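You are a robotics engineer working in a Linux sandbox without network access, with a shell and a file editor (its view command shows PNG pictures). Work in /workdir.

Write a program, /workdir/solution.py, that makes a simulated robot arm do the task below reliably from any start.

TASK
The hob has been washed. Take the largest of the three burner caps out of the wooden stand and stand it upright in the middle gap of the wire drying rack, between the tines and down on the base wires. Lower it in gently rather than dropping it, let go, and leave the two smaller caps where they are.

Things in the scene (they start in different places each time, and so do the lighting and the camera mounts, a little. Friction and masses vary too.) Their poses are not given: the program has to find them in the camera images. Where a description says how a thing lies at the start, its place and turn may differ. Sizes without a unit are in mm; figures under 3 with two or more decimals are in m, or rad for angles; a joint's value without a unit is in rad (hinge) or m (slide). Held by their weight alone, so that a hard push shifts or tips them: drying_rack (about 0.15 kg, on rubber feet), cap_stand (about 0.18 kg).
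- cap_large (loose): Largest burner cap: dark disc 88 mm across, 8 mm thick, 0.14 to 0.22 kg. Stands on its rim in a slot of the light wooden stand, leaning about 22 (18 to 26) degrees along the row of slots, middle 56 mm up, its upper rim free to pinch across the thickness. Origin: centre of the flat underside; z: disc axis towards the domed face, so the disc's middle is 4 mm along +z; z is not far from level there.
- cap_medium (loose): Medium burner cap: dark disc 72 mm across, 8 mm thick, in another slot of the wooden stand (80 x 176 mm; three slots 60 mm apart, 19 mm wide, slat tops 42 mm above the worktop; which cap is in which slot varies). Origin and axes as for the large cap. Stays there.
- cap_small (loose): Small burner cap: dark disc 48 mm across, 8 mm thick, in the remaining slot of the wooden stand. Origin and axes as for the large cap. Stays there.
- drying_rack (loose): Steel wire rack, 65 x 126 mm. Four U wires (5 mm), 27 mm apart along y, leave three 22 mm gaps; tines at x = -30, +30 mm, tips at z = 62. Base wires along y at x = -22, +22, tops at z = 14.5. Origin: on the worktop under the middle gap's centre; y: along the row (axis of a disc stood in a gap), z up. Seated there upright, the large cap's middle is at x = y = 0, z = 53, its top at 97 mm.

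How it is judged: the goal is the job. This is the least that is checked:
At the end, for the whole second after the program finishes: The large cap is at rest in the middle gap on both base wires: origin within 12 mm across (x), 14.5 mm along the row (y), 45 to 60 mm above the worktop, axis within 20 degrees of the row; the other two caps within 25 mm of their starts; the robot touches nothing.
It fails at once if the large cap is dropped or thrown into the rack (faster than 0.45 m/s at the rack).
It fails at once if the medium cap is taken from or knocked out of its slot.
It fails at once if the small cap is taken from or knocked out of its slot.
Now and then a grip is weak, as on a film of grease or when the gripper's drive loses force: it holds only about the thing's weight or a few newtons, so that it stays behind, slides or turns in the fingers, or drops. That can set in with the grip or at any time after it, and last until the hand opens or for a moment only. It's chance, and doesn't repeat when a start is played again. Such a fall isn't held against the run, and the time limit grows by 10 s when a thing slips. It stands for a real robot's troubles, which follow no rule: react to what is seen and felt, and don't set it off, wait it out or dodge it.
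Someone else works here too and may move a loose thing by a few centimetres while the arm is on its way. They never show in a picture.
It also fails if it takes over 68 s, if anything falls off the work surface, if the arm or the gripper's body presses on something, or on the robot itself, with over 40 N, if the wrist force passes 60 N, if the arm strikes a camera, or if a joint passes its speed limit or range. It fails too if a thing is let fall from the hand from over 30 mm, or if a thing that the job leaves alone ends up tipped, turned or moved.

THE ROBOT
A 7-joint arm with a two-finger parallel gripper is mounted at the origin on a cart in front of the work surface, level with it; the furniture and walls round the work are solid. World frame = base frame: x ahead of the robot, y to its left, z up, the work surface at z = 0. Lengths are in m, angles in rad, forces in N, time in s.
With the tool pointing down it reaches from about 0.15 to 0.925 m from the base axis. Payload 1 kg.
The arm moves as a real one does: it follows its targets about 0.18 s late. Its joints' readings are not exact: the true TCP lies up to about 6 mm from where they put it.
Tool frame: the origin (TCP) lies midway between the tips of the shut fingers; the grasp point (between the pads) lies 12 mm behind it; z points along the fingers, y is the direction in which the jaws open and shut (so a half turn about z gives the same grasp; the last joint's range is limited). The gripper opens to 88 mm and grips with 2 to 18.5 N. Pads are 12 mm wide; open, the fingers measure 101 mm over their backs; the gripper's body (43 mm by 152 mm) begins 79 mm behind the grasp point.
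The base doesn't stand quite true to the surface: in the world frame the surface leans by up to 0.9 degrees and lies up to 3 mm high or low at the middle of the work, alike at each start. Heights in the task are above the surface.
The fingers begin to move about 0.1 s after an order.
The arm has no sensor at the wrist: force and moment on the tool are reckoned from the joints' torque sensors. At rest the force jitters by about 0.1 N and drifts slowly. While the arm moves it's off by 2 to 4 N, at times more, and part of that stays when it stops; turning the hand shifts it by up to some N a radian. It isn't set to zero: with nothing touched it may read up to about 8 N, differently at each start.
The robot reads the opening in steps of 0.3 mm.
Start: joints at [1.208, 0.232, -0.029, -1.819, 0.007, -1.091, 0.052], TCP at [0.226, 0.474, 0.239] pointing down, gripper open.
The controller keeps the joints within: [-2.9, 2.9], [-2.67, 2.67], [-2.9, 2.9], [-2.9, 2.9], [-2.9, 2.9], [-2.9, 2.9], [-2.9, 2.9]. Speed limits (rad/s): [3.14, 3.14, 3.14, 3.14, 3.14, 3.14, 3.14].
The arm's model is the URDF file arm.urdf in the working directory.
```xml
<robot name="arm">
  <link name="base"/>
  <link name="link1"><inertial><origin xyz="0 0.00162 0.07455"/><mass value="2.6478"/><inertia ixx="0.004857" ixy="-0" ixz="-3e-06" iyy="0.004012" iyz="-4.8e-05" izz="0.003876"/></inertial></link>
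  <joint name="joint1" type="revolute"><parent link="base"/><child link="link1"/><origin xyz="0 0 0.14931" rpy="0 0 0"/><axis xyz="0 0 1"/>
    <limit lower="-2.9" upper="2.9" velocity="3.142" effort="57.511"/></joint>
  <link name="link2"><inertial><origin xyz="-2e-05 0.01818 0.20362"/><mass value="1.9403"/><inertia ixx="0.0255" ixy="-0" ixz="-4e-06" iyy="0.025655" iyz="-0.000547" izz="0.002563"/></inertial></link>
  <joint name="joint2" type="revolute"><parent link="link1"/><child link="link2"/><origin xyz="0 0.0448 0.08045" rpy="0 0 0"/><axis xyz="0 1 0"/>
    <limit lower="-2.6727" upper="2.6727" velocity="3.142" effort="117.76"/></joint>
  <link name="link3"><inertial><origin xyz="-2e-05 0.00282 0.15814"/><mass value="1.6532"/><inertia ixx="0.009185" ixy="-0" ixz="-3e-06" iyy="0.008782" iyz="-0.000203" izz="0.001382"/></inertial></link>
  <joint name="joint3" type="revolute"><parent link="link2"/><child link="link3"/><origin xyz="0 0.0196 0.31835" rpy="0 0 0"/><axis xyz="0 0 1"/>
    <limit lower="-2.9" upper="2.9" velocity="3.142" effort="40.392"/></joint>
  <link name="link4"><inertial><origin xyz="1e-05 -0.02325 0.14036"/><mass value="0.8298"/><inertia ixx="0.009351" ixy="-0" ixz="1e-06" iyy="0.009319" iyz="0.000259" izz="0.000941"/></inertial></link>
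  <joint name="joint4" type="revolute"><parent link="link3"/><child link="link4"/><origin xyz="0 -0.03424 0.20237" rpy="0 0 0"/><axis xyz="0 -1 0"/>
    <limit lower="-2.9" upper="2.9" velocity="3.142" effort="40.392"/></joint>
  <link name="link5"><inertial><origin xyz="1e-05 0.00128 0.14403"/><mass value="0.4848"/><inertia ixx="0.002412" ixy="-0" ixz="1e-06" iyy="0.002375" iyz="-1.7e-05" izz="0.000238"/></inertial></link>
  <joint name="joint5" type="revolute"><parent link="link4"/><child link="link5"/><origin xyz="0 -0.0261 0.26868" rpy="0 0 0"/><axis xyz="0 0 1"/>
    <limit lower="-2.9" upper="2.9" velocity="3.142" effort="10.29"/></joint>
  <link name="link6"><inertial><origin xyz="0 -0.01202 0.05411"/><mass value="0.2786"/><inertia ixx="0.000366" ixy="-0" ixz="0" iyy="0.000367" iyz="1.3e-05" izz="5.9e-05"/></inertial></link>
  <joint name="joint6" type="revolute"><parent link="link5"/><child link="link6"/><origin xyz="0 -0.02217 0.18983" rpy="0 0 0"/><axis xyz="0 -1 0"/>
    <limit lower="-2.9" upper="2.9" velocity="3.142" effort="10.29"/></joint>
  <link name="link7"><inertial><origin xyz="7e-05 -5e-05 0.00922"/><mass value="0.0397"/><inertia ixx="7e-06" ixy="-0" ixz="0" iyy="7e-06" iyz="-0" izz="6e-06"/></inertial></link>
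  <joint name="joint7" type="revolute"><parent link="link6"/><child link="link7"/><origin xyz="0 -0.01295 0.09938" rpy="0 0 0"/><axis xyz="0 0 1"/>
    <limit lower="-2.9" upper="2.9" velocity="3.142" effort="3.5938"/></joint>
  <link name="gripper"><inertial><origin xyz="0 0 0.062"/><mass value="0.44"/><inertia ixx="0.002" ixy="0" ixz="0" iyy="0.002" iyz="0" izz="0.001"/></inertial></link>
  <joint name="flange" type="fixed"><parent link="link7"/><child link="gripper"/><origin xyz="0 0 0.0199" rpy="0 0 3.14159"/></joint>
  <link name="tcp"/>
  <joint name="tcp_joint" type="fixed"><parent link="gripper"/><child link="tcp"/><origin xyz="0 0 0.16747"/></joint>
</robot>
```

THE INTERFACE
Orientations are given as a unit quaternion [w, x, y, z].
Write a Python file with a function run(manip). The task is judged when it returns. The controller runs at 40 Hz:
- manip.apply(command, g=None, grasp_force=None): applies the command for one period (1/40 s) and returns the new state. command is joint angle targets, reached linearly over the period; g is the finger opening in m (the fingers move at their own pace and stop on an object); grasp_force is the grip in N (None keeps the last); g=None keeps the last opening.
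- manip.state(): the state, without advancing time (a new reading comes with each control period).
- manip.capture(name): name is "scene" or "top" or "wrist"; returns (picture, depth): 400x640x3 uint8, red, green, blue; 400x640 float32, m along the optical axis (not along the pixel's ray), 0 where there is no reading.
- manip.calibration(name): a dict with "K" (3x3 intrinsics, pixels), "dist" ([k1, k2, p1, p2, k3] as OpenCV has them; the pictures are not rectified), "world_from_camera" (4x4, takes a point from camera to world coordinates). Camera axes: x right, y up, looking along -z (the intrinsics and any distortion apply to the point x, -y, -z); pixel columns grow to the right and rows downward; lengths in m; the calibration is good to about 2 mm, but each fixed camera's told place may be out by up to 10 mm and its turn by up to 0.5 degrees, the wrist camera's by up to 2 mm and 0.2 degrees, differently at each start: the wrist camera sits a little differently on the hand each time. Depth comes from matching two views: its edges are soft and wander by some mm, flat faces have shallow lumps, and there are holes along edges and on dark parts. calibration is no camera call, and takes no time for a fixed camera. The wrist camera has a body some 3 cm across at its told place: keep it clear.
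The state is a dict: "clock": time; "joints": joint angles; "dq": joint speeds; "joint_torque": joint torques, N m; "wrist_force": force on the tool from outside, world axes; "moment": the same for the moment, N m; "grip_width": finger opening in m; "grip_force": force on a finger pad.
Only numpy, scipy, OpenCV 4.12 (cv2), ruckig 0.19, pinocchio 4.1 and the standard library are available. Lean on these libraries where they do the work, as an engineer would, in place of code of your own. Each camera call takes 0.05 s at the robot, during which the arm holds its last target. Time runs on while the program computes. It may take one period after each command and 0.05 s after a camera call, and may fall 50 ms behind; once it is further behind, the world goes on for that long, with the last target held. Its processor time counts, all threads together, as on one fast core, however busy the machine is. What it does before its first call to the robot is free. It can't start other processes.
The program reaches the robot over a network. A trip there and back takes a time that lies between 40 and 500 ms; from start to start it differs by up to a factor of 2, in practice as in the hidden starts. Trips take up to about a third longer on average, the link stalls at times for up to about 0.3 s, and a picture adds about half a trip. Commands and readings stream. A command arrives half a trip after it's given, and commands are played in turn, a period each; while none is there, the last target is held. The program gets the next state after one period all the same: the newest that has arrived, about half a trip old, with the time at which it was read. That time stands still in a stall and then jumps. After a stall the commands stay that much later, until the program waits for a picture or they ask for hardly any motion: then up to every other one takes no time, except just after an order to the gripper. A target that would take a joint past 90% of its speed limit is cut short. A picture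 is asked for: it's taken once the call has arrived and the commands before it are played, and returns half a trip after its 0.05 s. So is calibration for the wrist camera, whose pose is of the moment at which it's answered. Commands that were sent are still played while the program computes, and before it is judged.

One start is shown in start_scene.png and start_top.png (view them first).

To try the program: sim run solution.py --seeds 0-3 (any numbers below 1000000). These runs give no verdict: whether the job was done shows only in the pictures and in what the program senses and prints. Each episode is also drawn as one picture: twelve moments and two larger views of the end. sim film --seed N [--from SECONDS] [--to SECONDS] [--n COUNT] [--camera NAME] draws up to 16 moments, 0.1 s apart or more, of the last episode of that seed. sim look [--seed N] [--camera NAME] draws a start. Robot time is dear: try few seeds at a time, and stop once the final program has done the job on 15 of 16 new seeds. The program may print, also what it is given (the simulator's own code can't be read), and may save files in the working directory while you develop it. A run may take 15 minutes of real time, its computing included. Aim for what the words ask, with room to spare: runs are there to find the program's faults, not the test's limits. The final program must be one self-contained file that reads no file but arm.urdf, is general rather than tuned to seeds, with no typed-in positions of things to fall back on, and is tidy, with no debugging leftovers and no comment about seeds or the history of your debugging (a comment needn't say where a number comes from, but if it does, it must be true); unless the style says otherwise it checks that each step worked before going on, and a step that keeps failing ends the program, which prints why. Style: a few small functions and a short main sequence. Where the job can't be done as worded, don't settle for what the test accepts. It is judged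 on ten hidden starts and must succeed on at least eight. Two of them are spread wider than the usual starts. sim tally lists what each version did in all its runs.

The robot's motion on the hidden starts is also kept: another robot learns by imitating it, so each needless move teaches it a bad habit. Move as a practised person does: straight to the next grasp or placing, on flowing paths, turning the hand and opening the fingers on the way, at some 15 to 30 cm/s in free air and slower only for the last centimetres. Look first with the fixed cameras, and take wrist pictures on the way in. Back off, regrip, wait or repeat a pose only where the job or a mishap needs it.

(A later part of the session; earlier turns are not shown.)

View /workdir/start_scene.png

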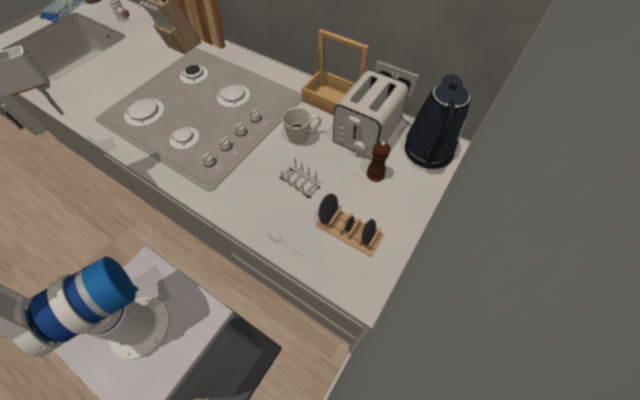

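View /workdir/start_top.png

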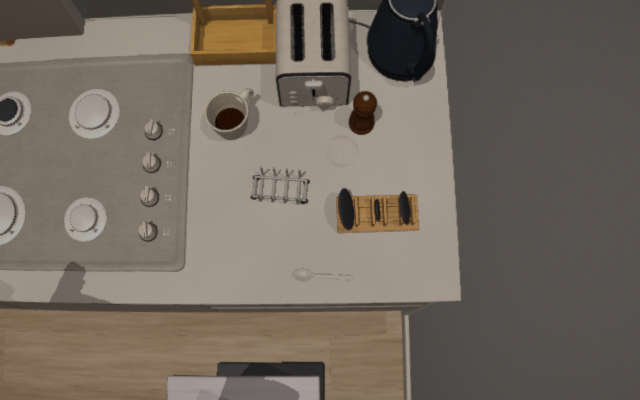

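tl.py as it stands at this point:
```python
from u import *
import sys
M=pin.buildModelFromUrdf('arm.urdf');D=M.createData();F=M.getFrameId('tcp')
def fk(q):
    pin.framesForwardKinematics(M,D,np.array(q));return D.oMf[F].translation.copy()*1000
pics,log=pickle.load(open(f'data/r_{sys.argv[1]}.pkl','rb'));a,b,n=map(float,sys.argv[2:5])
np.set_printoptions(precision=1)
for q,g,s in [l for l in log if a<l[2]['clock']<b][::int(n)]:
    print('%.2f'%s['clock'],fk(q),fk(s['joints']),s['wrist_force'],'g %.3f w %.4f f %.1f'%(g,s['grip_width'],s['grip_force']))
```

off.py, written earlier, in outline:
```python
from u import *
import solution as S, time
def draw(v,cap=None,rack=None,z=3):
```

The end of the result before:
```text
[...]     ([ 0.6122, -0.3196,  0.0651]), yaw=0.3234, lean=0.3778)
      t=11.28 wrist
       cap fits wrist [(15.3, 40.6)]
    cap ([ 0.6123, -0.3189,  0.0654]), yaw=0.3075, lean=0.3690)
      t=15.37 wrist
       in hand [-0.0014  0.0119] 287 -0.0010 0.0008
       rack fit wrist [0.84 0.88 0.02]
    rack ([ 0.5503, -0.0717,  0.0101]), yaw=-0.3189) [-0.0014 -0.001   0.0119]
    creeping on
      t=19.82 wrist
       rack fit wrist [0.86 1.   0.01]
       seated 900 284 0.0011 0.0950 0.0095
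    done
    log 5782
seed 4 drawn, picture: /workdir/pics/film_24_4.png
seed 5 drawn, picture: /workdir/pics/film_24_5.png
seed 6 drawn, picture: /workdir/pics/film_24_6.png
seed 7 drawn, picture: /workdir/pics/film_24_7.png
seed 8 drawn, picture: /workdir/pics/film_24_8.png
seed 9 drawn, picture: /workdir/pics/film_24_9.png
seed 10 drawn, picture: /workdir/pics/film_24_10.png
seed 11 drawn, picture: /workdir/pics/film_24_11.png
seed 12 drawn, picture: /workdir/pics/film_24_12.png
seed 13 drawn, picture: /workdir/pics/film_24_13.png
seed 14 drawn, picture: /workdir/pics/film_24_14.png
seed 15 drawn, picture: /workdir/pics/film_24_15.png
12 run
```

```bash
cd /workdir; python3 tl.py ce33 8.2 15.5 6; echo; python3 tl.py 5782 5.6 8.9 2
```

View /workdir/pics/film_24_13.png

View /workdir/pics/film_24_15.png

```text
8.27 [ 466.3 -355.7  168.3] [ 466.7 -354.7  168.9] [0.7 8.8 1.2] g 0.000 w 0.0081 f 18.4
8.43 [ 464.9 -359.5  166.6] [ 466.6 -355.1  168.6] [1.2 8.9 1.1] g 0.000 w 0.0081 f 18.4
8.57 [ 460.1 -373.   159.7] [ 466.3 -356.4  168. ] [1.6 9.3 1.3] g 0.000 w 0.0081 f 18.4
8.72 [ 455.1 -387.2  150. ] [ 464.4 -362.7  164.8] [2.  8.1 1.5] g 0.000 w 0.0081 f 18.4
8.86 [ 452.1 -395.6  135.1] [ 460.5 -374.5  157.9] [1.2 9.1 1.2] g 0.000 w 0.0081 f 18.4
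9.03 [ 452.1 -395.6  117.1] [ 454.7 -389.5  145.9] [3.3 9.4 0.5] g 0.000 w 0.0081 f 18.4
9.18 [ 452.1 -395.6  101.2] [ 454.9 -391.6  130.5] [ 1.6 17.2  3. ] g 0.000 w 0.0081 f 18.4
9.30 [ 452.1 -395.6  100.5] [ 455.1 -391.4  115.9] [ 1.3 16.3  2.2] g 0.000 w 0.0081 f 18.4
9.47 [ 452.1 -395.6  100.5] [ 454.5 -391.2  102.7] [ 1.6 16.7  1.6] g 0.000 w 0.0081 f 18.4
9.62 [ 452.1 -395.6  100.5] [ 454.7 -391.3  100.7] [ 1.5 17.1  2.3] g 0.000 w 0.0081 f 18.4
9.78 [ 452.1 -395.6  100. ] [ 454.8 -391.3  100.4] [ 1.6 17.1  2.7] g 0.000 w 0.0081 f 18.4
9.92 [ 452.1 -395.6   99.3] [ 454.9 -391.4  100.2] [ 1.9 17.1  2.8] g 0.000 w 0.0081 f 18.4
10.07 [ 452.1 -395.6   98.5] [ 454.9 -391.4   99.7] [ 1.7 17.1  2.6] g 0.000 w 0.0081 f 18.4
10.22 [ 452.1 -395.6   97.8] [ 455.  -391.4   99. ] [ 1.9 16.9  2.5] g 0.000 w 0.0081 f 18.4
10.37 [ 452.1 -395.6   97. ] [ 455.  -391.4   98.2] [ 1.7 17.3  2.6] g 0.000 w 0.0081 f 18.4
10.50 [ 452.1 -395.6   96.3] [ 455.  -391.4   97.6] [ 1.5 17.   2.6] g 0.000 w 0.0081 f 18.4
10.67 [ 452.1 -395.6   95.5] [ 455.  -391.4   96.8] [ 1.9 16.7  2.5] g 0.000 w 0.0081 f 18.4
10.82 [ 452.1 -395.6   94.8] [ 455.  -391.4   96. ] [ 2.  17.1  2.3] g 0.000 w 0.0081 f 18.4
10.97 [ 452.1 -395.6   94. ] [ 455.  -391.4   95.3] [ 2.5 17.5  2.5] g 0.000 w 0.0081 f 18.4
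11.12 [ 452.1 -395.6   93.3] [ 455.  -391.4   94.6] [ 2.1 17.6  2.4] g 0.000 w 0.0081 f 18.4
11.28 [ 452.1 -395.6   92.5] [ 455.  -391.4   93.9] [ 1.9 17.7  2.4] g 0.000 w 0.0081 f 18.4
11.42 [ 452.1 -395.6   91.8] [ 455.  -391.4   93.2] [ 2.  17.6  2.4] g 0.000 w 0.0081 f 18.4
11.57 [ 452.1 -395.6   91. ] [ 455.  -391.4   92.5] [ 1.4 17.3  2.2] g 0.000 w 0.0081 f 18.4
11.72 [ 452.1 -395.6   90.3] [ 455.  -391.3   91.7] [ 1.4 17.3  2.4] g 0.000 w 0.0081 f 18.4
11.87 [ 452.1 -395.6   89.5] [ 455.  -391.3   91. ] [ 1.6 17.   2.5] g 0.000 w 0.0081 f 18.4
12.01 [ 452.1 -395.6   88.8] [ 455.  -391.3   90.3] [ 1.8 17.   2.3] g 0.000 w 0.0081 f 18.4
12.16 [ 452.1 -395.6   88. ] [ 455.  -391.3   89.6] [ 1.6 16.8  2.1] g 0.000 w 0.0081 f 18.4
12.32 [ 452.1 -395.6   87.3] [ 455.1 -391.3   88.8] [ 1.6 17.1  2.1] g 0.000 w 0.0081 f 18.4
12.47 [ 452.1 -395.6   86.5] [ 455.1 -391.3   88.1] [ 1.3 17.5  2.3] g 0.000 w 0.0081 f 18.4
12.62 [ 452.1 -395.6   85.8] [ 455.  -391.3   87.3] [ 1.7 17.3  2.1] g 0.000 w 0.0081 f 18.4
12.77 [ 452.1 -395.6   85. ] [ 455.  -391.3   86.5] [ 1.5 17.4  2.2] g 0.000 w 0.0081 f 18.4
12.92 [ 452.1 -395.6   84.3] [ 455.  -391.3   85.8] [ 1.2 17.2  2.9] g 0.000 w 0.0081 f 18.4
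13.07 [ 452.1 -395.6   83.5] [ 455.  -391.3   85. ] [ 1.3 17.3  3.4] g 0.000 w 0.0081 f 18.4
13.22 [ 452.1 -395.6   82.8] [ 455.  -391.3   84.2] [ 1.1 16.9  3.4] g 0.000 w 0.0081 f 18.4
13.38 [ 452.1 -395.6   82. ] [ 455.  -391.3   83.5] [ 1.4 16.8  3.5] g 0.000 w 0.0081 f 18.4
13.51 [ 452.1 -395.6   81.3] [ 455.  -391.3   82.8] [ 1.4 16.8  3.7] g 0.000 w 0.0081 f 18.4
13.51 [ 452.1 -395.6   80.5] [ 455.  -391.3   82.8] [ 1.4 16.8  3.7] g 0.000 w 0.0081 f 18.4
13.82 [ 452.1 -395.6   79.8] [ 455.  -391.3   81.4] [ 1.2 17.   4. ] g 0.000 w 0.0081 f 18.4
13.97 [ 452.1 -395.6   79. ] [ 455.  -391.3   81. ] [ 1.  17.1  4. ] g 0.000 w 0.0081 f 18.4
14.12 [ 452.1 -395.6   78.5] [ 455.  -391.3   80.3] [ 1.  16.9  4. ] g 0.000 w 0.0081 f 18.4
14.28 [ 452.1 -395.6   78.5] [ 455.  -391.3   79.5] [ 1.3 16.7  3.9] g 0.045 w 0.0081 f 18.4
14.42 [ 452.1 -395.6   78.5] [ 455.  -391.3   78.8] [ 1.6 17.   3.3] g 0.045 w 0.0081 f 18.4
14.57 [ 452.1 -395.6   78.5] [ 455.  -391.3   78.4] [ 1.7 17.3  3.3] g 0.045 w 0.0185 f 0.0
14.72 [ 452.1 -395.6   79.3] [ 455.  -391.3   78.3] [ 1.8 17.2  3.2] g 0.045 w 0.0424 f 0.0
14.87 [ 452.1 -395.6   90.4] [ 455.  -391.3   78.3] [ 1.7 17.2  3.3] g 0.045 w 0.0450 f 0.0
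15.01 [ 452.1 -395.6  116.9] [ 455.  -391.3   78.3] [ 1.7 17.2  3.2] g 0.045 w 0.0450 f 0.0
15.17 [ 452.1 -395.6  151.1] [ 453.8 -390.9   79.1] [ 2.6 13.5  0.2] g 0.045 w 0.0450 f 0.0
15.32 [ 452.1 -395.6  177.2] [ 452.2 -390.4   91.5] [ 2.3 14.4 -1.8] g 0.045 w 0.0450 f 0.0
15.47 [ 452.1 -395.6  187.8] [ 452.4 -390.4  120. ] [ 2.1 15.5 -0.4] g 0.045 w 0.0450 f 0.0

5.62 [ 608.2 -306.    96. ] [ 600.4 -285.3  142.3] [ 0.5 -0.6  1.9] g 0.036 w 0.0360 f 0.0
5.69 [ 609.2 -308.8   89.3] [ 602.1 -289.8  133.7] [ 0.6 -0.8  1.8] g 0.036 w 0.0360 f 0.0
5.73 [ 610.  -311.4   83.2] [ 603.1 -292.4  128.1] [-0.6 -0.6  1.6] g 0.036 w 0.0360 f 0.0
5.78 [ 610.7 -313.4   78.2] [ 604.  -294.9  122.5] [-0.6 -1.   1.7] g 0.036 w 0.0360 f 0.0
5.83 [ 611.2 -314.8   74.9] [ 605.3 -298.3  114.6] [-1.8 -1.5  1.5] g 0.036 w 0.0360 f 0.0
5.88 [ 611.5 -315.6   73.1] [ 606.2 -300.6  109. ] [-0.8 -2.7  1.9] g 0.036 w 0.0360 f 0.0
5.93 [ 611.6 -315.9   72.4] [ 607.5 -303.6  101.1] [-0.2 -3.6  1.4] g 0.036 w 0.0360 f 0.0
5.97 [ 611.6 -315.9   72.3] [ 608.4 -305.7   95.5] [ 0.1 -2.2  1.6] g 0.036 w 0.0360 f 0.0
6.03 [ 611.6 -315.9   72.3] [ 609.4 -307.9   89.2] [ 0.1 -1.6  1.7] g 0.036 w 0.0360 f 0.0
6.08 [ 611.6 -315.9   72.3] [ 610.2 -309.8   83.7] [-0.5 -1.5  1.9] g 0.036 w 0.0360 f 0.0
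6.12 [ 611.6 -315.9   72.3] [ 610.7 -311.1   79.9] [-0.4 -1.5  2.2] g 0.000 w 0.0360 f 0.0
6.17 [ 611.6 -315.9   72.3] [ 611.3 -312.2   76.6] [-0.3 -0.8  2.3] g 0.000 w 0.0360 f 0.0
6.21 [ 611.6 -315.9   72.3] [ 611.5 -313.1   74.8] [-0.2 -0.2  2.4] g 0.000 w 0.0360 f 0.0
6.27 [ 611.6 -315.9   72.3] [ 611.7 -314.1   73.6] [ 0.  -0.1  2.5] g 0.000 w 0.0360 f 0.0
6.31 [ 611.6 -315.9   72.3] [ 611.8 -314.6   73.2] [-0.1 -0.2  2.9] g 0.000 w 0.0360 f 0.0
6.38 [ 611.6 -315.9   72.3] [ 612.  -315.1   73. ] [ 0.1 -0.2  2.4] g 0.000 w 0.0340 f 0.0
6.44 [ 611.6 -315.9   72.3] [ 612.  -315.3   72.9] [0.1 0.  2.3] g 0.000 w 0.0259 f 0.0
6.49 [ 611.6 -315.9   72.3] [ 612.  -315.5   72.9] [0.2 0.1 2.3] g 0.000 w 0.0171 f 0.0
6.54 [ 611.6 -315.9   72.3] [ 611.9 -315.5   72.8] [0.5 1.1 2.7] g 0.000 w 0.0084 f 17.6
6.57 [ 611.6 -315.9   72.4] [ 611.9 -315.3   72.7] [-0.2  2.   2.7] g 0.000 w 0.0084 f 18.3
6.57 [ 611.5 -315.6   73.1] [ 611.9 -315.3   72.7] [-0.2  2.   2.7] g 0.000 w 0.0084 f 18.3
6.57 [ 611.2 -314.8   74.9] [ 611.9 -315.3   72.7] [-0.2  2.   2.7] g 0.000 w 0.0084 f 18.3
6.57 [ 610.7 -313.4   78.2] [ 611.9 -315.3   72.7] [-0.2  2.   2.7] g 0.000 w 0.0084 f 18.3
6.57 [ 610.  -311.3   83.2] [ 611.9 -315.3   72.7] [-0.2  2.   2.7] g 0.000 w 0.0084 f 18.3
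6.83 [ 609.1 -308.6   89.8] [ 611.9 -315.4   72.4] [0.1 1.8 3.2] g 0.000 w 0.0084 f 16.4
6.88 [ 607.9 -305.2   97.9] [ 611.9 -315.4   72.4] [0.  1.7 3.3] g 0.000 w 0.0084 f 16.3
6.93 [ 606.5 -301.1  107.7] [ 611.9 -315.4   72.4] [0.1 1.7 3.4] g 0.000 w 0.0084 f 16.3
6.98 [ 604.9 -296.3  118.9] [ 611.9 -315.4   72.4] [0.2 1.6 3.4] g 0.000 w 0.0084 f 16.3
7.03 [ 603.2 -291.2  131.2] [ 611.9 -315.4   72.4] [0.1 1.6 3.4] g 0.000 w 0.0084 f 16.3
7.05 [ 601.3 -285.8  144. ] [ 611.9 -315.4   72.4] [0.2 1.6 3.4] g 0.000 w 0.0084 f 16.3
7.13 [ 599.3 -279.7  156.4] [ 611.8 -315.4   72.4] [1.6 0.6 0.9] g 0.000 w 0.0084 f 16.3
7.17 [ 596.7 -271.2  166.9] [ 610.9 -315.4   73. ] [ 1.   0.6 -0.2] g 0.000 w 0.0084 f 16.3
7.24 [ 593.6 -261.1  175.1] [ 609.  -315.1   76. ] [ 1.2 -0.5 -1. ] g 0.000 w 0.0084 f 16.3
7.29 [ 590.3 -250.   181.3] [ 607.9 -313.9   80.4] [ 0.4 -1.  -1.7] g 0.000 w 0.0084 f 16.3
7.33 [ 587.  -238.6  186. ] [ 607.2 -312.1   85.4] [-0.7 -0.8 -1.7] g 0.000 w 0.0081 f 16.3
7.38 [ 583.6 -226.9  189.4] [ 606.7 -309.7   91.7] [ 0.  -2.1 -1.2] g 0.000 w 0.0081 f 16.3
7.43 [ 580.2 -215.1  191.9] [ 606.1 -306.   102.7] [-0.6 -1.2 -0.2] g 0.000 w 0.0062 f 0.0
7.49 [ 576.8 -203.4  193.7] [ 605.3 -301.5  115.5] [ 0.8 -2.3  1. ] g 0.000 w 0.0020 f 0.0
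7.53 [ 574.  -193.3  194.7] [ 604.3 -297.7  125.1] [-0.3 -1.7  1.8] g 0.000 w 0.0008 f 0.0
7.58 [ 572.2 -187.1  195.2] [ 602.7 -292.5  136.9] [ 1.  -1.9  1.6] g 0.000 w 0.0006 f 0.0
7.63 [ 571.6 -184.9  195.3] [ 600.5 -286.3  148.3] [ 1.  -1.1  1.6] g 0.000 w 0.0006 f 0.0
7.67 [ 571.6 -184.8  195.3] [ 598.1 -280.1  156.9] [ 0.3 -1.5  1.1] g 0.000 w 0.0006 f 0.0
7.72 [ 571.6 -184.8  195.3] [ 595.1 -271.5  166. ] [-0.7 -1.7  0.3] g 0.036 w 0.0006 f 0.0
7.75 [ 571.6 -184.8  195.3] [ 593.6 -266.7  170. ] [-0.4 -2.1  0. ] g 0.036 w 0.0006 f 0.0
7.83 [ 571.6 -184.8  195.3] [ 588.7 -249.5  181. ] [ 1.1 -2.8  1.7] g 0.036 w 0.0006 f 0.0
7.88 [ 571.6 -184.8  195.3] [ 585.6 -238.4  185.8] [ 1.2 -1.7  0.8] g 0.036 w 0.0006 f 0.0
7.93 [ 571.6 -184.8  195.3] [ 582.5 -227.1  189.4] [ 0.3 -2.5  0.8] g 0.036 w 0.0006 f 0.0
7.97 [ 571.6 -184.8  195.3] [ 579.9 -217.9  191.7] [-0.5 -1.7  0.7] g 0.036 w 0.0006 f 0.0
8.03 [ 571.6 -184.8  195.3] [ 577.3 -208.   193.7] [-0.5 -2.6  0.8] g 0.036 w 0.0006 f 0.0
8.07 [ 571.6 -184.8  195.3] [ 575.6 -201.4  194.9] [ 0.4 -2.7  1.2] g 0.036 w 0.0006 f 0.0
8.13 [ 571.6 -184.8  195.3] [ 573.6 -194.3  196. ] [ 1.5 -2.6  2.1] g 0.036 w 0.0006 f 0.0
8.19 [ 571.6 -184.8  195.3] [ 572.5 -190.7  196.1] [ 1.3 -3.1  2.4] g 0.036 w 0.0067 f 0.0
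8.22 [ 571.6 -184.8  195.3] [ 572.1 -189.7  196. ] [ 1.1 -2.9  2.7] g 0.036 w 0.0107 f 0.0
8.27 [ 571.6 -184.8  195.3] [ 571.7 -188.2  195.7] [ 1.1 -2.7  3.1] g 0.036 w 0.0191 f 0.0
8.34 [ 571.6 -184.8  195.3] [ 571.3 -186.9  195.4] [ 1.5 -3.   2.5] g 0.036 w 0.0315 f 0.0
8.39 [ 571.6 -184.8  195.3] [ 571.3 -186.4  195.4] [ 1.3 -3.1  2.7] g 0.036 w 0.0343 f 0.0
8.42 [ 571.6 -184.8  195.3] [ 571.3 -186.2  195.3] [ 1.2 -3.2  2.6] g 0.036 w 0.0351 f 0.0
8.46 [ 571.6 -184.8  195.3] [ 571.3 -185.9  195.3] [ 1.2 -3.2  2.5] g 0.036 w 0.0357 f 0.0
8.53 [ 571.6 -184.8  195.3] [ 571.3 -185.5  195.3] [ 1.3 -3.2  2.6] g 0.036 w 0.0360 f 0.0
```

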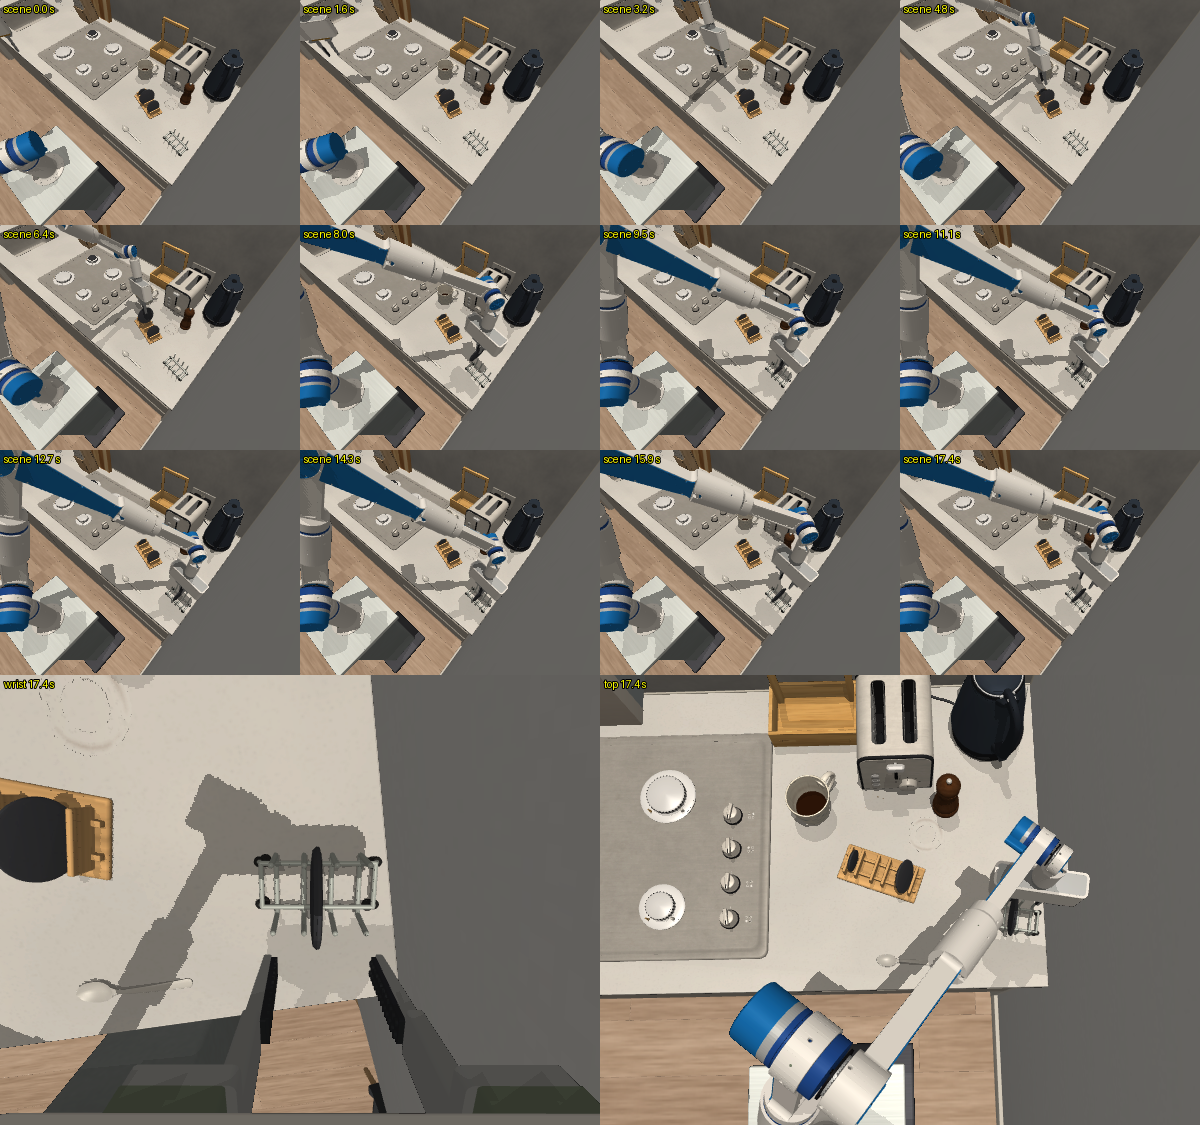

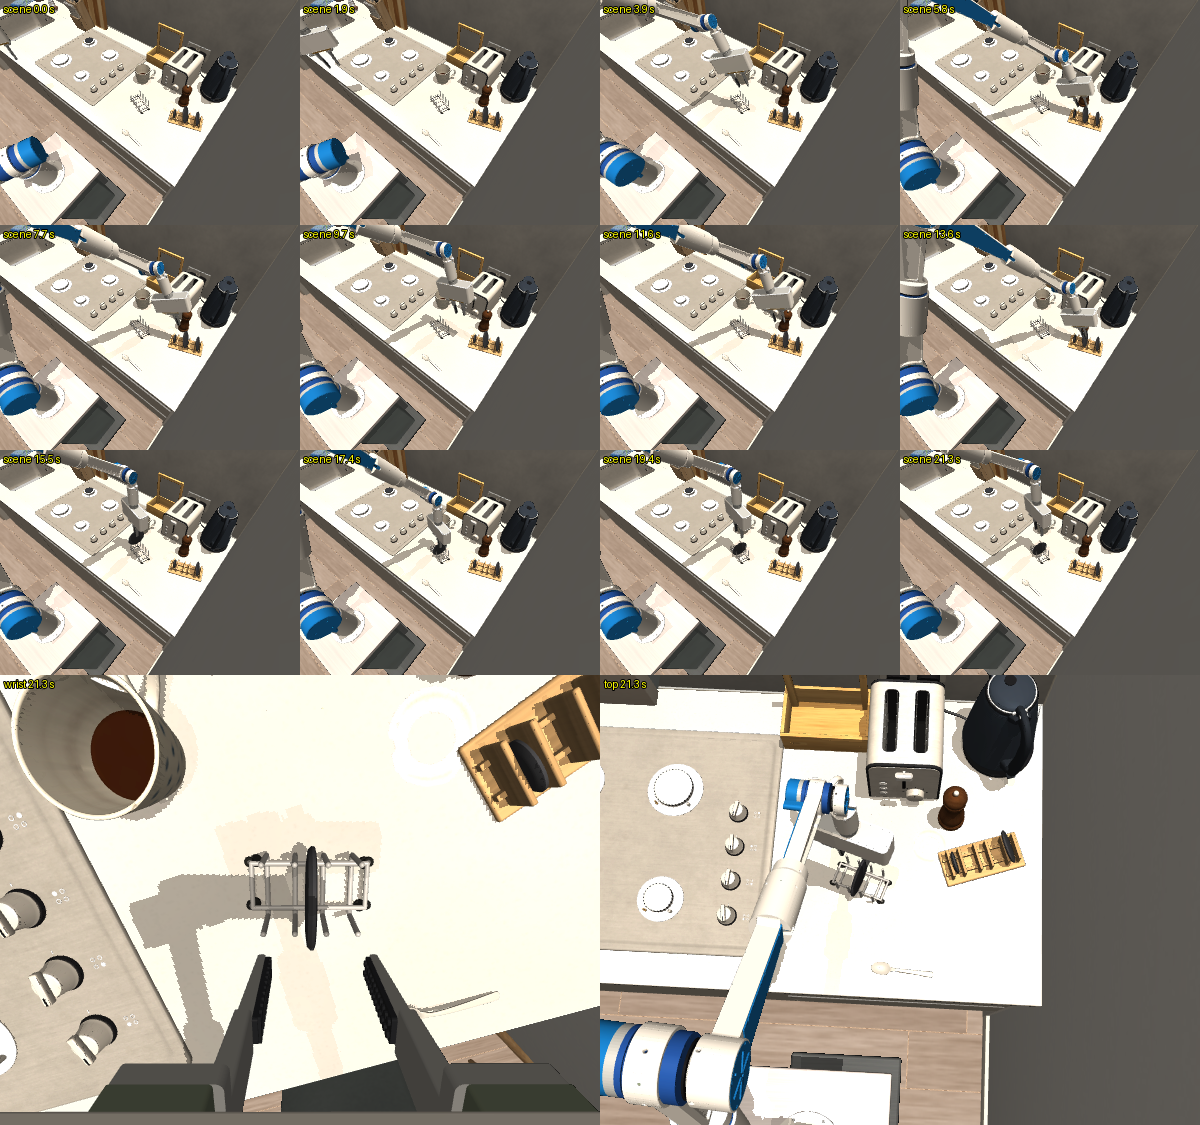

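```bash
cd /workdir; python3 -c "
from off import *
M=pin.buildModelFromUrdf('arm.urdf');D=M.createData();F=M.getFrameId('tcp')
for k,t in (('d10d',4.8),('ccd6',3.7),('6903',7.8),('df55',7.4),('ce33',7.1)):
  S.View.rays.clear()
  pics,log=pickle.load(open(f'data/r_{k}.pkl','rb'));r=S.find_rack(S.View(*pics[0][:4]))
  s=min(log,key=lambda l:abs(l[2]['clock']-t))[2];pin.framesForwardKinematics(M,D,s['joints']);d=D.oMf[F].translation-r.origin;print(k,d,np.linalg.norm(d))
o=[]
for k,i in (('df55',1),('5782',1),('5782',5),('0b20',1),('a51b',1),('44b9',1)):
  S.View.rays.clear()
  pics,log=pickle.load(open(f'data/r_{k}.pkl','rb'));v=S.View(*pics[i][:4]);im=draw(v,z=5)
  for ol,pt in S.dark_patches(v): cv2.polylines(im,[np.int32(ol*5+2)],True,(0,255,0))
  o.append(im[600:1400,1500:1850])
cv2.imwrite('m.png',np.hstack(o))
o=[]
for k in ('df55','5782','0b20','a51b'):
  S.View.rays.clear()
  pics,log=pickle.load(open(f'data/r_{k}.pkl','rb'));v=S.View(*pics[0][:4]);im=draw(v,z=3)
  for ol,pt in S.dark_patches(v): cv2.polylines(im,[np.int32(ol*3+1)],True,(0,255,0))
  o.append(im[300:780,540:1380])
cv2.imwrite('m2.png',np.vstack([np.hstack(o[:2]),np.hstack(o[2:])]))
"
```

View /workdir/m.png

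View /workdir/m2.png

```text
   rack fit top [0.69 0.84 0.03]
d10d [-0.0491 -0.1324  0.1493] 0.2055352780048899
   rack fit top [0.72 0.88 0.03]
ccd6 [-0.0023  0.234   0.2026] 0.30951865290943925
   rack fit top [0.64 0.87 0.02]
6903 [-0.0029 -0.0507  0.1834] 0.19031718214080834
   rack fit top [0.76 0.88 0.04]
df55 [-0.0164  0.0562  0.1836] 0.19269713861005447
   rack fit top [0.73 0.88 0.03]
ce33 [0.0677 0.1791 0.1896] 0.2694231451399667
```

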